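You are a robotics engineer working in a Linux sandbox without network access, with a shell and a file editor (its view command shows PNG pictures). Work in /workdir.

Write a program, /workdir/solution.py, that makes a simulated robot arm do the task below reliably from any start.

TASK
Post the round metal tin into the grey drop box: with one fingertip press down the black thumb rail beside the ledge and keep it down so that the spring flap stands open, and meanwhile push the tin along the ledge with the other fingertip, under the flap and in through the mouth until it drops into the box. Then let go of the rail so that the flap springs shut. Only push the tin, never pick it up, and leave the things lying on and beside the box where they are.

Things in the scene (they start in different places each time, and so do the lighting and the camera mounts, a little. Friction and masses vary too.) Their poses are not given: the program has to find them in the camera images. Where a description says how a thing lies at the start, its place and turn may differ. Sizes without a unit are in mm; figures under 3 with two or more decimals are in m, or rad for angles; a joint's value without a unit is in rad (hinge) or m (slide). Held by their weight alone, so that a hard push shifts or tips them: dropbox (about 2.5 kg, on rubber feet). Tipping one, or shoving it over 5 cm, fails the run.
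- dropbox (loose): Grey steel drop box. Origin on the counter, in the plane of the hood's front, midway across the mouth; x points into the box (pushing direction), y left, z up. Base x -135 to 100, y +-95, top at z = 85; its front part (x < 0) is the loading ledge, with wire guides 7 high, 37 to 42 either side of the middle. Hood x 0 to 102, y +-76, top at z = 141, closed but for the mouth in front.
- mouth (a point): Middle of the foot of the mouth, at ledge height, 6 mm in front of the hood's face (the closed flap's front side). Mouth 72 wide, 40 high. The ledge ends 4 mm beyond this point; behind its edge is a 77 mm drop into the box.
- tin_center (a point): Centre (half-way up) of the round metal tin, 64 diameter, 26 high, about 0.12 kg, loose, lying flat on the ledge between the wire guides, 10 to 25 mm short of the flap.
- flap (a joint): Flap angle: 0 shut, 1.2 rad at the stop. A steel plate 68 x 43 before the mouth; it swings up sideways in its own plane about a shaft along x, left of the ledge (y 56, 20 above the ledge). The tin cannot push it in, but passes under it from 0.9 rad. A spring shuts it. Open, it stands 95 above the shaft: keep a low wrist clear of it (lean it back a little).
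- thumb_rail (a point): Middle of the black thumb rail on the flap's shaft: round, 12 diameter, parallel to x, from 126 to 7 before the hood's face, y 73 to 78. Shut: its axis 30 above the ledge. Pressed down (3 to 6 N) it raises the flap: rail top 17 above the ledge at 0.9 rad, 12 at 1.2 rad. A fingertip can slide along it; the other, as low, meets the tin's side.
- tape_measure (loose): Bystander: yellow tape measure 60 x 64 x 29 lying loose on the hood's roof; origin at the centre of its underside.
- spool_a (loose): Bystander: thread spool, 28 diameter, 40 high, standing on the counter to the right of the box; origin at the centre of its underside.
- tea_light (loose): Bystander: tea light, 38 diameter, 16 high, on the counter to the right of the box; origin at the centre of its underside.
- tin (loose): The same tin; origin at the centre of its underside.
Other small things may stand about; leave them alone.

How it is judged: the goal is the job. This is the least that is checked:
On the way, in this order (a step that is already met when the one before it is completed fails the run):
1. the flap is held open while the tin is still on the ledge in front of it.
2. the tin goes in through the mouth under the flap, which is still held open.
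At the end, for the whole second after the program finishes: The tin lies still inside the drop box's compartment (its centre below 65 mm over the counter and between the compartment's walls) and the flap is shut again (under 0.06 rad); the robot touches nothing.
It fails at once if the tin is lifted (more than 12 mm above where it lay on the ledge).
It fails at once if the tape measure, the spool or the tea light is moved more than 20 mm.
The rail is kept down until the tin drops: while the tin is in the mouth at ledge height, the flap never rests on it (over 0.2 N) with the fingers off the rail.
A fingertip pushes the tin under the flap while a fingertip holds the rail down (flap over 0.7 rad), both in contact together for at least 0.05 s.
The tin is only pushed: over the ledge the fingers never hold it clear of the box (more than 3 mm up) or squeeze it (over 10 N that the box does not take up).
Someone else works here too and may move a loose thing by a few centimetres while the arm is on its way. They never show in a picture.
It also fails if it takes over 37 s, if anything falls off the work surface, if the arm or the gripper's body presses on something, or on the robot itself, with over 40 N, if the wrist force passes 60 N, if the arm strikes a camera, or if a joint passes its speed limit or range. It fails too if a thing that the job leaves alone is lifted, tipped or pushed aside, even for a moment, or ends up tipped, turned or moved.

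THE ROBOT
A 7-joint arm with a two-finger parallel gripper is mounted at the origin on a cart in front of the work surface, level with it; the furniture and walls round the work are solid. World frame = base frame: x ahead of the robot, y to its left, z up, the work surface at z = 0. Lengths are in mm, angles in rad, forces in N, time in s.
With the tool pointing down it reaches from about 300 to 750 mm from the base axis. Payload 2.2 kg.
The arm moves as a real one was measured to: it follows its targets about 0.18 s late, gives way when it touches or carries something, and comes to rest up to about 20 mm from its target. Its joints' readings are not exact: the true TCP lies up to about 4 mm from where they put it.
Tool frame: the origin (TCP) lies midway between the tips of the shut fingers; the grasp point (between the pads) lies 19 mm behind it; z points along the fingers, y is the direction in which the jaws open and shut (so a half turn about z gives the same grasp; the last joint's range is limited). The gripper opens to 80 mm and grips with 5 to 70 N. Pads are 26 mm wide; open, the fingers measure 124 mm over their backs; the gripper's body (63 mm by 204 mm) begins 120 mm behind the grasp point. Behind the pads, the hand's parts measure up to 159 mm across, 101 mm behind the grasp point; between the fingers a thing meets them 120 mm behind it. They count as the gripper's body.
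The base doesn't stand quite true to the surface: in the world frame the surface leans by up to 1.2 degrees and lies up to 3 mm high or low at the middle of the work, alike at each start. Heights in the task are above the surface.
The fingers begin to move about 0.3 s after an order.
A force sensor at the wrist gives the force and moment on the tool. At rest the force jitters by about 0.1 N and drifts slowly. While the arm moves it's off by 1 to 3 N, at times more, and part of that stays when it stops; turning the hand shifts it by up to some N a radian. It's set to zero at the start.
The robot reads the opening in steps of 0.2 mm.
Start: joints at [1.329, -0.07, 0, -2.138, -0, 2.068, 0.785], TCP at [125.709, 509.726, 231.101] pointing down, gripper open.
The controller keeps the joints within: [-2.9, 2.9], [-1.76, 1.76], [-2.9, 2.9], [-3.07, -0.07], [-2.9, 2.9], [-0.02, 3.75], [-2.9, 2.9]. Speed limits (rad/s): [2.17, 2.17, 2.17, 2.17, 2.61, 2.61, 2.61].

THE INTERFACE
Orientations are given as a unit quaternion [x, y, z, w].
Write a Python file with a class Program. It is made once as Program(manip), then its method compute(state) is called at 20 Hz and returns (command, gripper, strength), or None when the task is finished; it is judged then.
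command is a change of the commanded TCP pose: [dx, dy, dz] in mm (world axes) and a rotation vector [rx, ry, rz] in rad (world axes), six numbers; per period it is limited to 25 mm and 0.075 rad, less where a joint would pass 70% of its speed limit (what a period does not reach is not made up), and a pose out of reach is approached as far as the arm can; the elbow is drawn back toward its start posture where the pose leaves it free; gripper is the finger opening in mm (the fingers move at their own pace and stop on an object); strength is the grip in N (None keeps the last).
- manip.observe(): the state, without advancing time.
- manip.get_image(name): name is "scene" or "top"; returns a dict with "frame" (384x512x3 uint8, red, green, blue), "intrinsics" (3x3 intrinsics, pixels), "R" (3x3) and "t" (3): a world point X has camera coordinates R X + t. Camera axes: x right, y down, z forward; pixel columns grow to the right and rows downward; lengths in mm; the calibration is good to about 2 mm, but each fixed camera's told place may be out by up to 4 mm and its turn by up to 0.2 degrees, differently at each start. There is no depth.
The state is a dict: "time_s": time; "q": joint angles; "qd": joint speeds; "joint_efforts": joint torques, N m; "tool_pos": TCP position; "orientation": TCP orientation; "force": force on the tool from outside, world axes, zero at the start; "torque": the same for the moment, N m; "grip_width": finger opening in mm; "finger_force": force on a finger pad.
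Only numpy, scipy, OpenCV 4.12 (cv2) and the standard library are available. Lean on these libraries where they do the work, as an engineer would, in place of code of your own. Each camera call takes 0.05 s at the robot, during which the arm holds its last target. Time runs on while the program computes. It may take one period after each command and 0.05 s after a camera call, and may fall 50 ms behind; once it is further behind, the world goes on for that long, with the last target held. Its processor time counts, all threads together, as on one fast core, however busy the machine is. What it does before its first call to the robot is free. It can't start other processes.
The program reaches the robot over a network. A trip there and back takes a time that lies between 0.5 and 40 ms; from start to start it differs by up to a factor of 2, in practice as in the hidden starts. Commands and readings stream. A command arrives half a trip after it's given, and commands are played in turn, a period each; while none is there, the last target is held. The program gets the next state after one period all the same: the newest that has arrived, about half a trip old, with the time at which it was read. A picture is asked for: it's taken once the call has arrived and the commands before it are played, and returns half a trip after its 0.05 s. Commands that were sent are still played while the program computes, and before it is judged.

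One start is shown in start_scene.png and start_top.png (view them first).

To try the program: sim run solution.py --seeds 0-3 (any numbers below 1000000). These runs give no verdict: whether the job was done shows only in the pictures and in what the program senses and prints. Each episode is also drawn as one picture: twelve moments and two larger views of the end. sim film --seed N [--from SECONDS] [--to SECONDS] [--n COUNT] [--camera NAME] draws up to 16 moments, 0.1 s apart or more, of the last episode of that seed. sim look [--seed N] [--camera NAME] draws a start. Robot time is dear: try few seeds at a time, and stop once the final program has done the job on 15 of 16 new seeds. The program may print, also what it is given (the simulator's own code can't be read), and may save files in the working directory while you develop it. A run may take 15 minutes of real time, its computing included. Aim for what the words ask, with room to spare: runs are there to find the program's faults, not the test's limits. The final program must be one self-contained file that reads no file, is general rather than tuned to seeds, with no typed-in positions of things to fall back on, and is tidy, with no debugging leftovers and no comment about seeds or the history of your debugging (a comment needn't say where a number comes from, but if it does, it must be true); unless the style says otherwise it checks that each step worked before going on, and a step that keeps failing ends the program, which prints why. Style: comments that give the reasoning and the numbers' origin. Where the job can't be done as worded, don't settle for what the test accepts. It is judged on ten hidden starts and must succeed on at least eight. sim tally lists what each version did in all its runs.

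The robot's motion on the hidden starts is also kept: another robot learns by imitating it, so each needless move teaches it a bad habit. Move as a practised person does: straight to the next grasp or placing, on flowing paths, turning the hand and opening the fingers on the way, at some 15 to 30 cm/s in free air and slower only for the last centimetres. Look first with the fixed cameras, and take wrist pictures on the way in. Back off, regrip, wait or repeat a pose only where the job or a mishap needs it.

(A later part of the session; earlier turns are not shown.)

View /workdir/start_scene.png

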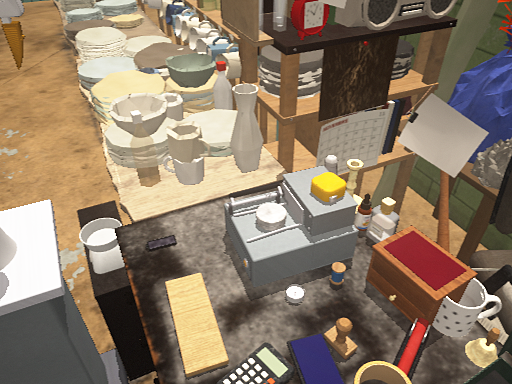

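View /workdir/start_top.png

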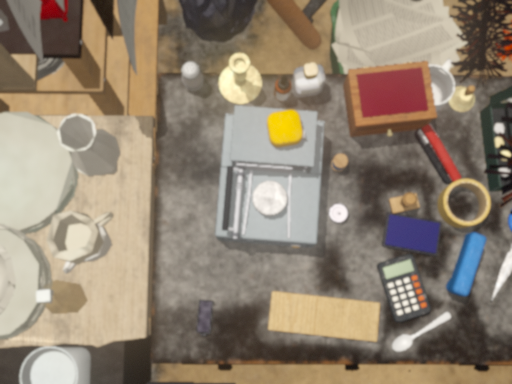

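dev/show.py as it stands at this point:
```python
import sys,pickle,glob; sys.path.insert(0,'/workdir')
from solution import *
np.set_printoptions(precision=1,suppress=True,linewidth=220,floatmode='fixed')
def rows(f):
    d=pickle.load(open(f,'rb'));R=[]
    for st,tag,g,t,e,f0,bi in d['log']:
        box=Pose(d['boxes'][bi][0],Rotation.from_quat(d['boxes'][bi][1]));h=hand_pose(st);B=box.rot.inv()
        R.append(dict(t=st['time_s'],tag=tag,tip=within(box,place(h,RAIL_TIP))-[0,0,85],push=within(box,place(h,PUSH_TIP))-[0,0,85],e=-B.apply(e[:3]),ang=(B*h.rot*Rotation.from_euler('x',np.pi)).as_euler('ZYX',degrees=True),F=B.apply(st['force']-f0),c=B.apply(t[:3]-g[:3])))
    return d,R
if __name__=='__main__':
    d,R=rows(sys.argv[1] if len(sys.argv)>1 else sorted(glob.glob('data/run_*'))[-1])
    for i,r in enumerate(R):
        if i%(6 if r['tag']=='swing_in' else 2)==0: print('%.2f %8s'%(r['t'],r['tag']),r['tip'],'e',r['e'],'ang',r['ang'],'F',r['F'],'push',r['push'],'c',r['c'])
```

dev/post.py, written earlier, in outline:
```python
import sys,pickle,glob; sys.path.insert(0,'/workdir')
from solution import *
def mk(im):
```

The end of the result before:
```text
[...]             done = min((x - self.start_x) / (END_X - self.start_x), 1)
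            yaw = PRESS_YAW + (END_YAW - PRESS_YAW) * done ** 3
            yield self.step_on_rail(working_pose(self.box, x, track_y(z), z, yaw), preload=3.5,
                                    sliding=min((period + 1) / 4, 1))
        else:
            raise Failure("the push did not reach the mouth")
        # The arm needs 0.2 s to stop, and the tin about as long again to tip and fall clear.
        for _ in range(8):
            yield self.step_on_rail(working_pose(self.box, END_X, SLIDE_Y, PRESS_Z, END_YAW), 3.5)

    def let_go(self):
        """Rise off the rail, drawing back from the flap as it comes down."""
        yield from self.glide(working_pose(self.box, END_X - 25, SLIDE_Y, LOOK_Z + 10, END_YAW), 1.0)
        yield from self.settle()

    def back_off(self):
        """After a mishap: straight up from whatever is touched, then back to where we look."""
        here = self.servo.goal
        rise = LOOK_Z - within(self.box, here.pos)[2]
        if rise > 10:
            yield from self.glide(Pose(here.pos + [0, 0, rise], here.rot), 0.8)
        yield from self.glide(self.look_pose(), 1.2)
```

```bash
cd /workdir; python3 dev/show.py $(ls data/run_*_2369.pkl) | grep -v swing_in | awk '$1>5.6 && ($2=="push"||$2=="press"||$2=="let_go")'; echo; python3 dev/show.py $(ls data/run_*_2401.pkl) | grep -E " (push|press) .*ang" | awk '$2=="push"||$2=="press"'; cat > dev/seq.py <<'E'
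from post import *
d=pickle.load(open(sys.argv[1],'rb'));box=Pose(d['boxes'][1][0],Rotation.from_quat(d['boxes'][1][1]));o=[]
for im in d['ims'][2:]:
    v=mk(im);v.shift=d['shifts'][2 if v.name=='top' else 3];o.append(crop(v,box,5,48,(-50,20,105)))
while len(o)%4:o.append(o[0]*0)
cv2.imwrite(sys.argv[2],np.vstack([np.hstack(o[i:i+4]) for i in range(0,len(o),4)]))
E
python3 dev/seq.py data/run_*_2369.pkl z.png;python3 dev/seq.py data/run_*_2401.pkl z2.png
```

View /workdir/z.png

View /workdir/z2.png

```text
5.85    press [-64.3  69.2  40.7] e [ 2.8 -1.4 -0.5] ang [-29.7  -0.9  -0.0] F [-0.3  0.4 -0.4] push [-90.2  -2.4  40.9] c [5.3 2.3 1.1]
5.95    press [-64.1  69.5  39.9] e [ 3.0 -1.1 -0.9] ang [-29.7  -0.6  -0.0] F [-0.1  0.3  0.1] push [-89.9  -2.2  40.0] c [5.3 2.1 0.3]
6.05    press [-64.2  70.2  39.3] e [ 3.0 -0.3 -0.2] ang [-29.6  -0.6   0.0] F [-0.2  0.7  0.1] push [-89.9  -1.4  39.5] c [ 1.0  1.9 -4.6]
6.15    press [-64.4  70.8  38.5] e [2.7 0.2 1.1] ang [-29.6  -0.5   0.0] F [-0.4  0.4  0.3] push [-90.1  -0.8  38.6] c [-2.4  2.0 -7.7]
6.25    press [-66.0  71.2  35.5] e [1.2 0.3 0.5] ang [-29.6  -0.2  -0.1] F [0.0 0.5 0.4] push [-91.7  -0.5  35.6] c [-3.0  1.7 -7.7]
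6.35    press [-66.8  71.6  31.4] e [ 0.4  0.3 -1.1] ang [-29.5  -0.0  -0.1] F [0.3 1.5 2.9] push [-92.5  -0.1  31.6] c [-3.1  0.9 -7.3]
6.45    press [-66.8  73.5  29.1] e [ 0.4  1.6 -1.0] ang [-29.4  -0.0  -0.1] F [0.7 1.4 2.4] push [-92.3   1.7  29.3] c [-3.3  0.1 -7.0]
6.55    press [-66.9  74.3  27.1] e [ 0.4  2.0 -0.6] ang [-29.4  -0.0  -0.1] F [0.7 1.8 2.7] push [-92.4   2.6  27.3] c [-3.4 -0.9 -6.8]
6.65    press [-66.9  74.7  25.4] e [0.2 1.9 0.0] ang [-29.6  -0.0  -0.1] F [0.4 2.2 2.8] push [-92.6   3.1  25.5] c [-3.4 -1.6 -6.6]
6.75    press [-66.9  75.2  23.5] e [0.1 2.0 0.6] ang [-29.8  -0.0  -0.0] F [0.6 2.0 2.4] push [-92.9   3.6  23.6] c [-3.5 -2.2 -6.5]
6.85    press [-67.0  75.3  21.6] e [0.1 2.1 1.0] ang [-29.8  -0.0  -0.0] F [0.5 2.3 2.8] push [-93.0   3.8  21.6] c [-3.6 -3.0 -6.5]
6.95    press [-67.0  75.1  19.4] e [-0.0  2.3  1.2] ang [-29.8  -0.0   0.0] F [0.5 2.4 2.9] push [-93.0   3.6  19.4] c [-3.6 -3.9 -6.4]
7.05    press [-67.1  74.7  17.1] e [-0.1  2.3  1.2] ang [-29.9   0.0   0.0] F [0.4 2.7 2.7] push [-93.2   3.2  17.0] c [-3.7 -4.7 -6.4]
7.15     push [-67.3  73.8  14.5] e [-0.5  1.2 -0.9] ang [-30.0   0.0   0.0] F [0.5 2.1 2.5] push [-93.5   2.4  14.5] c [-1.9 -5.5 -6.1]
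7.33     push [-67.4  72.2  10.2] e [-0.6  0.8 -0.9] ang [-30.1   0.1   0.0] F [0.5 2.2 2.7] push [-93.8   0.9  10.2] c [ 3.7 -6.3 -3.8]
7.43     push [-67.4  71.8   9.0] e [-0.9  0.6 -0.6] ang [-30.2   0.1   0.0] F [0.3 2.2 2.8] push [-93.8   0.4   8.9] c [ 1.8 -5.7 -2.7]
7.53     push [-66.3  71.7   9.1] e [-1.1  0.6  0.1] ang [-30.2   0.0   0.0] F [-1.7  2.0  2.7] push [-92.8   0.3   9.1] c [ 3.2 -5.7 -2.1]
7.63     push [-64.3  71.2   9.4] e [-1.9  0.2  0.4] ang [-30.2   0.0   0.1] F [-2.8  1.5  2.8] push [-90.8  -0.1   9.4] c [ 5.1 -5.6 -1.7]
7.73     push [-61.1  70.4  10.0] e [-2.9 -0.7  1.0] ang [-30.2   0.1   0.0] F [-2.6  1.0  3.2] push [-87.7  -1.0   9.9] c [ 5.8 -5.6 -1.6]
7.83     push [-55.8  69.6  10.9] e [-2.3 -1.4  1.8] ang [-30.2  -0.0   0.1] F [-2.3  1.0  2.4] push [-82.3  -1.8  10.8] c [ 5.7 -5.4 -1.9]
7.93     push [-50.4  69.1  11.2] e [-1.5 -1.9  2.1] ang [-29.9  -0.1   0.1] F [-2.7  0.5  3.0] push [-76.4  -2.4  11.1] c [ 5.8 -4.7 -2.1]
8.03     push [-45.7  68.6  11.0] e [-1.1 -2.6  1.9] ang [-29.1  -0.2   0.1] F [-2.7 -0.2  2.9] push [-70.8  -3.3  10.9] c [ 5.6 -3.7 -2.3]
8.13     push [-41.5  68.0  10.8] e [-1.0 -3.2  1.7] ang [-28.3  -0.2   0.1] F [-3.0 -0.1  3.3] push [-65.6  -4.2  10.7] c [ 5.5 -2.9 -2.5]
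8.23     push [-37.8  67.7  10.5] e [-1.2 -3.5  1.5] ang [-27.4  -0.1   0.0] F [-2.6 -0.5  3.3] push [-60.8  -4.9  10.5] c [ 5.1 -1.8 -2.7]
8.33     push [-34.8  67.5  10.5] e [-1.6 -3.6  1.5] ang [-26.2  -0.1  -0.1] F [-3.9 -0.9  4.1] push [-56.3  -5.5  10.6] c [ 5.6 -0.7 -3.2]
8.43     push [-32.7  66.6  10.5] e [-2.4 -4.5  1.7] ang [-24.7  -0.1  -0.3] F [-4.4  1.0  3.2] push [-52.2  -6.9  10.9] c [ 6.8 -0.5 -2.4]
8.53     push [-32.0  66.5  10.9] e [-4.1 -4.7  2.2] ang [-22.7   0.1  -0.4] F [-5.9 -2.6  5.4] push [-48.9  -7.7  11.4] c [ 7.8  2.1 -4.8]
8.63     push [-31.5  66.3  11.0] e [-5.5 -4.8  2.2] ang [-20.6   0.3  -0.4] F [-6.1 -1.9  4.9] push [-45.8  -8.5  11.4] c [ 9.4  3.2 -5.0]
8.73     push [-29.2  66.2  10.9] e [-4.5 -4.9  2.1] ang [-18.6   0.2  -0.3] F [-4.2 -3.0  4.8] push [-40.8  -9.0  11.3] c [ 8.9  4.9 -5.9]
8.83     push [-27.0  66.0  10.2] e [-2.9 -5.1  1.4] ang [-16.4   0.1  -0.3] F [-6.6 -3.7  6.9] push [-35.6  -9.7  10.6] c [ 9.8  6.7 -7.6]
8.93     push [-26.8  65.9   9.6] e [-4.0 -5.2  0.8] ang [-14.8   0.2  -0.3] F [-7.1 -3.8  6.6] push [-33.4 -10.0   9.9] c [11.2  8.1 -8.5]
9.03     push [-26.7  65.9   9.4] e [-5.9 -5.1  0.6] ang [-14.3   0.5  -0.4] F [-8.7 -4.5  7.2] push [-32.6 -10.0   9.7] c [13.7  9.7 -9.2]
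9.13     push [-26.6  66.0   8.8] e [-8.0 -5.1  0.2] ang [-14.2   0.7  -0.5] F [-10.3  -5.3   8.5] push [-32.3  -9.9   9.3] c [17.3 11.4 -8.9]
9.23     push [-26.3  65.9   8.6] e [-9.7 -5.2 -0.1] ang [-14.0   0.9  -0.6] F [-11.9  -5.5   9.5] push [-31.9 -10.0   9.1] c [12.6 13.8 -7.5]
9.33     push [-26.0  65.9   8.5] e [-11.3  -5.1  -0.0] ang [-13.9   1.1  -0.7] F [-14.2  -5.7   9.6] push [-31.5 -10.0   9.2] c [ -1.5  15.1 -11.0]
9.43     push [-27.1  66.0   7.9] e [-9.0 -5.1 -0.6] ang [-13.7   1.2  -0.7] F [-6.0 -6.7  9.3] push [-32.2  -9.9   8.6] c [  0.8  16.7 -10.5]
9.53     push [-27.1  65.9   7.4] e [-5.0 -5.2 -1.2] ang [-13.4   0.7  -0.6] F [-5.3 -6.9  9.9] push [-31.9 -10.1   8.0] c [  2.2  18.2 -10.0]
9.63   let_go [-27.1  66.2   7.7] e [-2.6 -5.0 -0.9] ang [-13.3   0.4  -0.6] F [-5.6 -7.5  9.0] push [-31.7  -9.8   8.4] c [ 8.1 13.0  5.0]
9.73   let_go [-27.0  66.4   7.9] e [-2.5 -4.8 -0.7] ang [-13.3   0.2  -0.5] F [-5.8 -8.1  8.9] push [-31.6  -9.6   8.6] c [ 6.2 13.4  5.3]
9.83   let_go [-26.6  66.3   9.4] e [-2.0 -4.9  0.6] ang [-13.2   0.1  -0.5] F [-8.2 -5.1  5.4] push [-31.1  -9.7  10.0] c [ 0.7 14.4  6.5]
9.93   let_go [-27.1  66.6  10.4] e [-2.2 -4.6  0.7] ang [-13.2   0.1  -0.5] F [-3.7 -5.8 -0.3] push [-31.6  -9.4  11.0] c [ 0.0 14.5  6.1]
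10.03   let_go [-27.0  66.7  10.7] e [-0.9 -4.5 -2.1] ang [-13.2   0.0  -0.5] F [-3.9 -5.5 -1.2] push [-31.5  -9.3  11.3] c [-0.5 14.6  5.9]
10.13   let_go [-27.2  67.4  12.6] e [ 1.4 -3.8 -6.7] ang [-13.1  -0.1  -0.4] F [-2.9 -4.0 -1.3] push [-31.6  -8.6  13.1] c [-0.6 14.6  5.8]
10.23   let_go [-26.3  71.5  19.9] e [ 6.4  0.2 -9.4] ang [-12.8  -0.5  -0.3] F [-0.7  0.0 -1.2] push [-30.3  -4.5  20.4] c [-0.3 14.3  5.8]
10.33   let_go [-26.0  77.7  33.0] e [11.5  6.4 -8.6] ang [-12.4  -0.8   0.0] F [ 0.4  0.7 -1.1] push [-29.5   1.6  33.1] c [ 0.2 13.9  5.9]
10.43   let_go [-28.2  80.9  48.4] e [14.1  9.6 -5.2] ang [-12.2  -1.0   0.1] F [-0.1  0.4  0.2] push [-31.3   4.9  48.5] c [ 0.7 13.6  6.0]
10.53   let_go [-31.8  81.4  62.7] e [14.4 10.1 -0.9] ang [-12.2  -1.2   0.2] F [-0.5  0.4  0.7] push [-34.9   5.4  62.7] c [ 1.0 13.4  6.2]
10.63   let_go [-35.1  81.4  72.8] e [13.5 10.1  2.8] ang [-12.2  -1.3   0.2] F [-0.3  0.1  0.2] push [-38.3   5.4  72.9] c [ 1.0 13.4  6.1]
10.73   let_go [-37.3  81.5  77.9] e [12.5 10.1  4.7] ang [-12.3  -1.4   0.2] F [-0.3  0.2  0.6] push [-40.5   5.4  78.0] c [ 1.0 13.4  6.1]
13.75    press [-63.9  69.4  41.5] e [ 3.2 -1.2 -0.1] ang [-29.7  -1.3   0.3] F [ 0.1 -0.4 -0.3] push [-89.7  -2.2  41.5] c [5.6 1.3 1.3]
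13.85    press [-63.5  69.2  40.3] e [ 3.6 -1.3 -0.8] ang [-29.6  -0.8   0.3] F [ 0.1 -0.4  0.1] push [-89.3  -2.4  40.0] c [5.6 1.8 0.5]
13.95    press [-63.5  69.6  39.3] e [ 3.6 -1.0 -0.6] ang [-29.7  -0.7   0.4] F [-0.3 -0.4  0.3] push [-89.3  -2.0  38.9] c [ 1.3  2.6 -4.3]
14.05    press [-63.9  69.7  38.1] e [ 3.2 -0.8  0.5] ang [-29.7  -0.6   0.4] F [-0.3 -0.0  0.3] push [-89.7  -1.9  37.8] c [-2.0  3.3 -7.3]
14.15    press [-65.2  70.0  35.3] e [ 1.9 -0.8  0.1] ang [-29.7  -0.3   0.2] F [-0.1  0.1  0.9] push [-91.1  -1.6  35.0] c [-2.8  3.8 -7.3]
14.25    press [-68.5  70.6  29.9] e [-1.4 -0.6 -2.7] ang [-29.7   0.2   0.1] F [-0.8 -0.0  0.1] push [-94.3  -1.0  29.8] c [-2.6  4.4 -6.9]
14.35    press [-70.8  71.3  24.8] e [-3.7 -0.5 -5.3] ang [-29.6   0.6  -0.1] F [-0.2 -0.0 -0.4] push [-96.6  -0.4  24.8] c [-1.9  4.5 -6.1]
14.45    press [-71.6  72.0  21.3] e [-4.5 -0.3 -6.4] ang [-29.6   0.7  -0.1] F [-0.3 -0.4  0.2] push [-97.3   0.3  21.3] c [-1.1  4.8 -5.2]
14.55    press [-71.3  72.9  19.3] e [-4.1  0.0 -6.0] ang [-29.5   0.7  -0.1] F [-0.3 -0.2  0.7] push [-96.9   1.2  19.3] c [-0.2  5.0 -4.4]
14.65    press [-70.6  73.5  18.7] e [-3.4  0.2 -4.3] ang [-29.5   0.6  -0.0] F [-1.1 -1.0  1.8] push [-96.2   1.8  18.6] c [ 0.5  5.2 -3.7]
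14.75    press [-70.3  73.5  18.6] e [-3.1  0.2 -2.0] ang [-29.5   0.5   0.0] F [-1.4 -0.8  2.1] push [-95.8   1.8  18.5] c [ 1.1  5.2 -3.2]
14.85    press [-70.1  73.5  18.1] e [-2.9  0.6 -0.1] ang [-29.5   0.4   0.0] F [-1.8 -0.7  2.9] push [-95.7   1.8  18.0] c [ 1.7  5.0 -3.0]
14.95    press [-70.0  73.5  17.5] e [-2.8  1.0  1.6] ang [-29.5   0.3   0.1] F [-1.9 -0.8  2.9] push [-95.5   1.8  17.3] c [ 2.2  4.9 -3.0]
15.05    press [-69.9  73.6  16.0] e [-2.6  1.5  2.6] ang [-29.5   0.3   0.1] F [-2.3 -1.0  3.4] push [-95.4   1.9  15.8] c [ 2.5  4.7 -3.4]
15.23     push [-69.3  73.2  13.1] e [-2.1  1.5  1.9] ang [-29.5   0.2   0.1] F [-3.0 -1.5  4.2] push [-94.9   1.5  12.9] c [ 9.5  4.2 -2.4]
15.33     push [-69.3  72.8  12.2] e [-2.2  1.4  2.6] ang [-29.5   0.2   0.1] F [-3.2 -1.5  4.0] push [-95.0   1.1  12.0] c [15.0  3.8 -0.3]
15.43     push [-68.8  72.7  12.2] e [-2.4  1.4  3.1] ang [-29.5   0.1   0.2] F [-3.7 -1.0  3.4] push [-94.4   1.1  12.0] c [14.0  3.5  0.6]
15.53     push [-64.7  72.5  13.4] e [-0.3  1.2  4.2] ang [-29.5  -0.1   0.3] F [-3.0  0.1  3.1] push [-90.3   0.8  13.0] c [13.9  2.4  0.3]
15.63     push [-57.9  72.6  14.4] e [3.0 1.3 5.1] ang [-29.4  -0.5   0.4] F [-2.5 -0.1  3.8] push [-83.4   0.9  14.0] c [12.4  1.7 -0.6]
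15.73     push [-50.9  72.4  14.5] e [5.5 1.1 5.2] ang [-29.3  -0.8   0.5] F [-2.4  0.4  3.7] push [-76.3   0.7  14.0] c [10.6  1.3 -1.4]
15.83     push [-45.7  72.0  13.6] e [5.9 0.7 4.2] ang [-29.3  -0.8   0.6] F [-2.8 -0.1  4.0] push [-71.1   0.2  13.0] c [ 9.0  1.4 -2.5]
15.93     push [-42.2  71.6  12.2] e [4.7 0.4 2.9] ang [-29.3  -0.6   0.5] F [-2.9 -0.2  3.7] push [-67.5  -0.2  11.7] c [ 7.8  1.4 -2.4]
16.03     push [-39.2  71.4  11.3] e [3.0 0.4 2.0] ang [-29.3  -0.4   0.4] F [-3.4 -0.8  4.0] push [-64.5  -0.4  10.8] c [ 7.0  1.4 -2.9]
16.13     push [-36.3  71.5  10.8] e [1.6 0.6 1.6] ang [-29.0  -0.3   0.4] F [-3.2  0.0  3.8] push [-61.4  -0.4  10.4] c [ 6.2  0.6 -3.1]
16.23     push [-33.6  71.7  10.8] e [0.5 0.9 1.5] ang [-28.2  -0.2   0.3] F [-3.1 -0.2  3.7] push [-57.6  -0.6  10.4] c [ 5.5 -1.2 -3.2]
16.33     push [-31.1  71.7  10.7] e [-0.2  0.9  1.5] ang [-26.9  -0.1   0.3] F [-3.0 -0.1  4.0] push [-53.4  -1.1  10.4] c [ 4.4 -2.4 -3.7]
16.43     push [-29.1  71.3  10.5] e [-0.9  0.5  1.4] ang [-25.0  -0.1   0.2] F [-3.5  0.8  4.2] push [-49.0  -2.1  10.3] c [ 4.0 -4.1 -4.0]
16.53     push [-28.6  71.1  10.1] e [-2.3  0.2  1.1] ang [-22.8   0.0  -0.1] F [-4.0  0.8  5.4] push [-45.6  -3.1  10.2] c [ 4.1 -4.7 -5.5]
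16.63     push [-27.9  70.7  10.4] e [-2.9 -0.3  1.7] ang [-20.4   0.0  -0.3] F [-3.5  1.0  4.8] push [-41.8  -4.1  10.9] c [ 4.2 -4.8 -5.4]
16.73     push [-27.6  70.6  10.1] e [-3.3 -0.4  1.5] ang [-17.9   0.1  -0.6] F [-4.6  0.7  6.4] push [-38.3  -4.8  10.9] c [ 5.2 -4.2 -7.4]
16.83     push [-27.3  70.5  10.3] e [-3.4 -0.6  1.7] ang [-15.6   0.1  -0.7] F [-4.3  0.5  6.4] push [-35.0  -5.2  11.1] c [ 5.6 -3.3 -8.6]
16.93     push [-26.8  70.5  10.1] e [-4.2 -0.6  1.5] ang [-14.2   0.2  -0.7] F [-5.6 -0.2  7.5] push [-32.7  -5.4  10.9] c [ 6.7 -2.3 -9.9]
17.03     push [-26.5  70.4   9.9] e [-5.8 -0.8  1.3] ang [-13.7   0.5  -0.7] F [-7.0 -0.0  8.5] push [-31.7  -5.6  10.7] c [-2.2 -0.7 -8.4]
17.13     push [-26.2  70.2   9.9] e [-7.5 -1.0  1.4] ang [-13.4   0.7  -0.7] F [-7.9 -0.1  9.3] push [-30.9  -5.8  10.7] c [ -7.3  -0.8 -10.8]
17.23     push [-27.1  70.2   9.4] e [-6.6 -1.0  0.9] ang [-13.2   0.8  -0.7] F [-3.9 -0.0 10.0] push [-31.6  -5.8  10.2] c [ -5.7  -0.3 -10.3]
17.33     push [-27.5  70.0   9.4] e [-4.4 -1.2  0.8] ang [-13.1   0.6  -0.7] F [-2.9  0.4  9.5] push [-31.8  -6.0  10.2] c [-4.5 -0.0 -9.8]
17.43   let_go [-27.4  70.1   9.5] e [-2.7 -1.1  0.9] ang [-13.0   0.4  -0.7] F [-3.2  0.1  9.4] push [-31.6  -5.9  10.3] c [1.5 0.7 4.9]
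17.53   let_go [-27.3  70.0   9.5] e [-2.6 -1.2  0.9] ang [-12.9   0.4  -0.7] F [-3.3  0.3  9.5] push [-31.4  -6.0  10.3] c [-0.4  1.4  5.2]
17.63   let_go [-26.5  70.2  11.1] e [-1.7 -1.0  2.5] ang [-12.8   0.2  -0.6] F [-3.1  0.3  3.4] push [-30.5  -5.8  11.9] c [-5.9  2.7  6.4]
17.73   let_go [-25.9  70.9  12.8] e [-0.8 -0.4  3.2] ang [-12.8   0.1  -0.5] F [-2.8  0.5  3.5] push [-29.9  -5.1  13.5] c [-6.5  3.8  6.0]
17.83   let_go [-25.4  71.2  15.0] e [ 0.9 -0.0  2.2] ang [-12.9  -0.1  -0.4] F [-2.1  0.3  2.5] push [-29.5  -4.8  15.5] c [-7.0  4.2  5.8]
17.93   let_go [-25.3  71.7  19.3] e [ 3.4  0.5 -0.1] ang [-13.0  -0.3  -0.2] F [-1.0  0.0  1.9] push [-29.6  -4.3  19.6] c [-7.1  4.3  5.6]
18.03   let_go [-26.0  70.9  27.2] e [ 6.5 -0.3 -2.2] ang [-13.2  -0.5  -0.1] F [ 0.5 -1.6  0.5] push [-30.4  -5.1  27.5] c [-6.7  4.3  5.6]
18.13   let_go [-28.4  68.9  38.1] e [ 8.6 -2.3 -3.3] ang [-13.3  -0.7  -0.1] F [-0.5 -1.0 -0.3] push [-33.0  -7.1  38.4] c [-6.1  4.3  5.8]
18.23   let_go [-33.1  69.3  50.2] e [ 8.5 -1.9 -3.3] ang [-13.3  -0.6  -0.0] F [-0.6 -0.1  0.4] push [-37.7  -6.7  50.3] c [-5.6  4.4  6.0]
18.33   let_go [-37.4  69.9  62.0] e [ 8.0 -1.3 -1.4] ang [-13.3  -0.5   0.0] F [-0.7 -0.2  0.9] push [-42.0  -6.1  62.1] c [-5.2  4.4  6.2]
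18.43   let_go [-40.6  70.4  71.5] e [ 7.3 -0.8  1.5] ang [-13.3  -0.6   0.1] F [-0.6 -0.6  0.8] push [-45.2  -5.6  71.5] c [-5.2  4.5  6.2]
18.53   let_go [-42.6  70.8  76.7] e [ 6.5 -0.4  3.6] ang [-13.3  -0.7   0.1] F [-0.6 -0.3  0.9] push [-47.2  -5.2  76.7] c [-5.2  4.6  6.1]

5.86    press [-72.4  69.4  40.1] e [ 2.7 -1.1 -0.9] ang [-29.6  -0.4  -0.0] F [0.2 0.0 0.2] push [-98.2  -2.2  40.2] c [3.4 4.4 0.9]
5.96    press [-72.8  70.5  39.9] e [ 2.3 -0.0 -0.8] ang [-29.5  -0.4  -0.0] F [-0.1  0.3  0.2] push [-98.5  -1.1  40.0] c [ 3.5  4.2 -0.1]
6.06    press [-73.3  71.8  39.8] e [2.0 1.1 0.2] ang [-29.4  -0.3  -0.0] F [-0.4  0.7  0.4] push [-98.8   0.0  39.9] c [ 0.2  2.6 -4.6]
6.16    press [-73.7  72.3  38.9] e [1.5 1.6 1.5] ang [-29.4  -0.2  -0.1] F [-0.3  0.5  0.6] push [-99.2   0.5  39.0] c [-2.3  1.5 -7.6]
6.26    press [-74.8  71.8  36.0] e [0.4 0.9 1.1] ang [-29.4  -0.0  -0.2] F [-0.1  0.6  1.2] push [-100.4    0.1   36.3] c [-3.4  0.9 -8.0]
6.36    press [-74.7  72.4  32.7] e [0.5 1.1 0.2] ang [-29.4  -0.0  -0.2] F [-0.2  1.7  3.4] push [-100.2    0.7   33.0] c [-3.8 -0.1 -8.0]
6.46    press [-75.0  74.2  30.3] e [0.3 2.3 0.2] ang [-29.3  -0.1  -0.1] F [0.1 1.7 2.7] push [-100.3    2.4   30.4] c [-3.9 -1.0 -7.8]
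6.56    press [-75.1  74.9  28.0] e [0.2 2.4 0.2] ang [-29.3  -0.1  -0.0] F [0.0 2.4 3.3] push [-100.4    3.1   28.0] c [-3.9 -2.1 -7.7]
6.66    press [-75.1  75.3  25.9] e [0.0 2.5 0.5] ang [-29.5  -0.2   0.0] F [-0.2  2.7  3.1] push [-100.8    3.7   25.9] c [-4.0 -2.9 -7.6]
6.76    press [-75.3  75.5  23.8] e [-0.2  2.4  0.7] ang [-29.7  -0.2   0.1] F [0.1 2.8 3.0] push [-101.2    4.0   23.7] c [-3.9 -3.8 -7.5]
6.86    press [-75.5  75.0  21.5] e [-0.5  1.9  0.9] ang [-29.8  -0.1   0.0] F [-0.0  2.8  2.8] push [-101.5    3.5   21.5] c [-3.8 -4.5 -7.5]
6.96    press [-75.8  73.8  19.0] e [-0.8  1.0  0.8] ang [-29.9  -0.1  -0.0] F [0.4 2.8 2.9] push [-101.9    2.3   19.0] c [-3.6 -4.9 -7.4]
7.06    press [-75.9  72.4  16.4] e [-1.1  0.1  0.7] ang [-30.1   0.0  -0.1] F [-0.3  2.4  3.0] push [-102.2    1.0   16.5] c [-3.3 -5.0 -7.3]
7.25     push [-75.9  71.0  11.8] e [-1.2 -0.9 -1.5] ang [-30.2   0.1  -0.1] F [-0.2  2.3  3.3] push [-102.5   -0.4   11.9] c [ 1.8 -4.4 -6.0]
7.35     push [-75.9  70.3  10.2] e [-1.2 -1.1 -0.8] ang [-30.3   0.1  -0.1] F [-0.5  1.9  3.2] push [-102.5   -1.0   10.3] c [ 5.8 -3.6 -3.8]
7.45     push [-75.5  70.3   9.8] e [-1.6 -0.9  0.3] ang [-30.3   0.1  -0.1] F [-1.7  1.9  4.3] push [-102.1   -1.0    9.9] c [ 3.9 -4.0 -3.8]
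7.55     push [-73.8  70.6  10.6] e [-1.8 -0.4  1.5] ang [-30.3   0.0   0.0] F [-2.8  0.8  3.8] push [-100.4   -0.7   10.5] c [ 5.9 -2.9 -3.1]
7.65     push [-70.9  70.2  10.6] e [-2.4 -0.9  1.6] ang [-30.2  -0.0   0.1] F [-3.0  1.1  4.0] push [-97.4  -1.2  10.5] c [ 6.5 -2.1 -3.2]
7.75     push [-66.3  69.6  10.7] e [-2.1 -1.5  1.7] ang [-29.8  -0.1   0.1] F [-2.7  0.6  4.1] push [-92.3  -1.9  10.6] c [ 6.5 -1.4 -3.6]
7.85     push [-60.9  69.2  10.8] e [-1.6 -2.0  1.7] ang [-29.6  -0.1   0.1] F [-2.9  0.6  3.8] push [-86.7  -2.5  10.7] c [ 6.4 -0.6 -3.6]
7.95     push [-55.8  69.0  10.5] e [-1.1 -2.3  1.5] ang [-29.3  -0.1   0.1] F [-3.8  0.5  4.3] push [-81.2  -2.8  10.5] c [ 6.9 -0.0 -4.2]
8.05     push [-51.2  69.2  10.4] e [-1.1 -2.0  1.4] ang [-29.0  -0.0   0.0] F [-3.4 -0.3  4.3] push [-76.2  -2.7  10.4] c [ 6.5  0.5 -4.7]
8.15     push [-46.7  69.6  10.3] e [-0.9 -1.6  1.3] ang [-28.5  -0.0   0.0] F [-2.9  0.5  4.3] push [-71.0  -2.5  10.3] c [ 5.8  0.2 -5.0]
8.25     push [-42.6  70.1  10.1] e [-0.9 -1.1  1.1] ang [-27.9  -0.0   0.0] F [-3.5 -0.3  4.7] push [-66.1  -2.3  10.1] c [ 5.8  0.0 -5.4]
8.35     push [-39.2  70.4   9.8] e [-1.4 -0.7  0.8] ang [-27.0   0.0   0.0] F [-3.7 -0.3  4.9] push [-61.7  -2.3   9.8] c [ 5.8 -0.7 -6.0]
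8.45     push [-36.4  70.8   9.8] e [-2.0 -0.3  0.8] ang [-25.9   0.1   0.0] F [-4.0 -0.3  5.0] push [-57.4  -2.4   9.8] c [ 6.1 -0.8 -6.4]
8.55     push [-33.6  71.2   9.8] e [-2.3  0.2  0.8] ang [-24.5   0.1   0.0] F [-3.7 -0.3  5.4] push [-52.9  -2.4   9.7] c [ 5.7 -0.9 -6.7]
8.65     push [-31.1  71.7   9.7] e [-2.4  0.7  0.7] ang [-22.8   0.1   0.1] F [-3.9  0.0  5.8] push [-48.1  -2.5   9.6] c [ 5.6 -1.1 -7.5]
8.75     push [-28.9  72.1   9.7] e [-2.2  1.1  0.6] ang [-20.8   0.1   0.2] F [-4.2 -0.0  5.5] push [-43.4  -2.7   9.5] c [ 5.9 -1.4 -7.5]
8.85     push [-27.9  72.4   9.4] e [-2.6  1.4  0.3] ang [-18.6   0.2   0.1] F [-4.8 -0.1  7.1] push [-39.5  -2.8   9.2] c [ 6.1 -1.8 -9.7]
8.95     push [-27.8  72.4   9.2] e [-3.3  1.3  0.2] ang [-16.5   0.3   0.1] F [-4.9 -0.2  6.8] push [-36.6  -3.2   9.0] c [ 7.1 -2.0 -9.9]
9.05     push [-27.0  72.6   9.2] e [-3.5  1.5  0.1] ang [-14.8   0.3   0.1] F [-5.3  0.3  7.3] push [-33.5  -3.2   8.9] c [  7.4  -2.6 -10.4]
9.15     push [-25.2  73.2   8.7] e [-3.4  2.1 -0.4] ang [-13.9   0.3   0.2] F [-4.8  0.7  6.6] push [-30.6  -2.7   8.4] c [-3.5 -4.2 -8.4]
9.25     push [-22.4  74.6   8.0] e [-2.6  3.5 -1.1] ang [-13.6   0.2   0.3] F [-2.8  3.3  5.8] push [-27.4  -1.3   7.6] c [-6.8 -5.3 -8.9]
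9.35     push [-21.3  76.3   6.9] e [-0.3  5.2 -2.3] ang [-13.4   0.2   0.3] F [0.9 3.5 3.0] push [-26.1   0.4   6.4] c [-4.9 -6.6 -4.3]
9.45     push [-21.9  77.2   5.2] e [ 1.2  6.0 -4.0] ang [-13.3   0.0   0.4] F [0.3 4.0 2.3] push [-26.5   1.2   4.7] c [-4.6 -8.3 -3.3]
```

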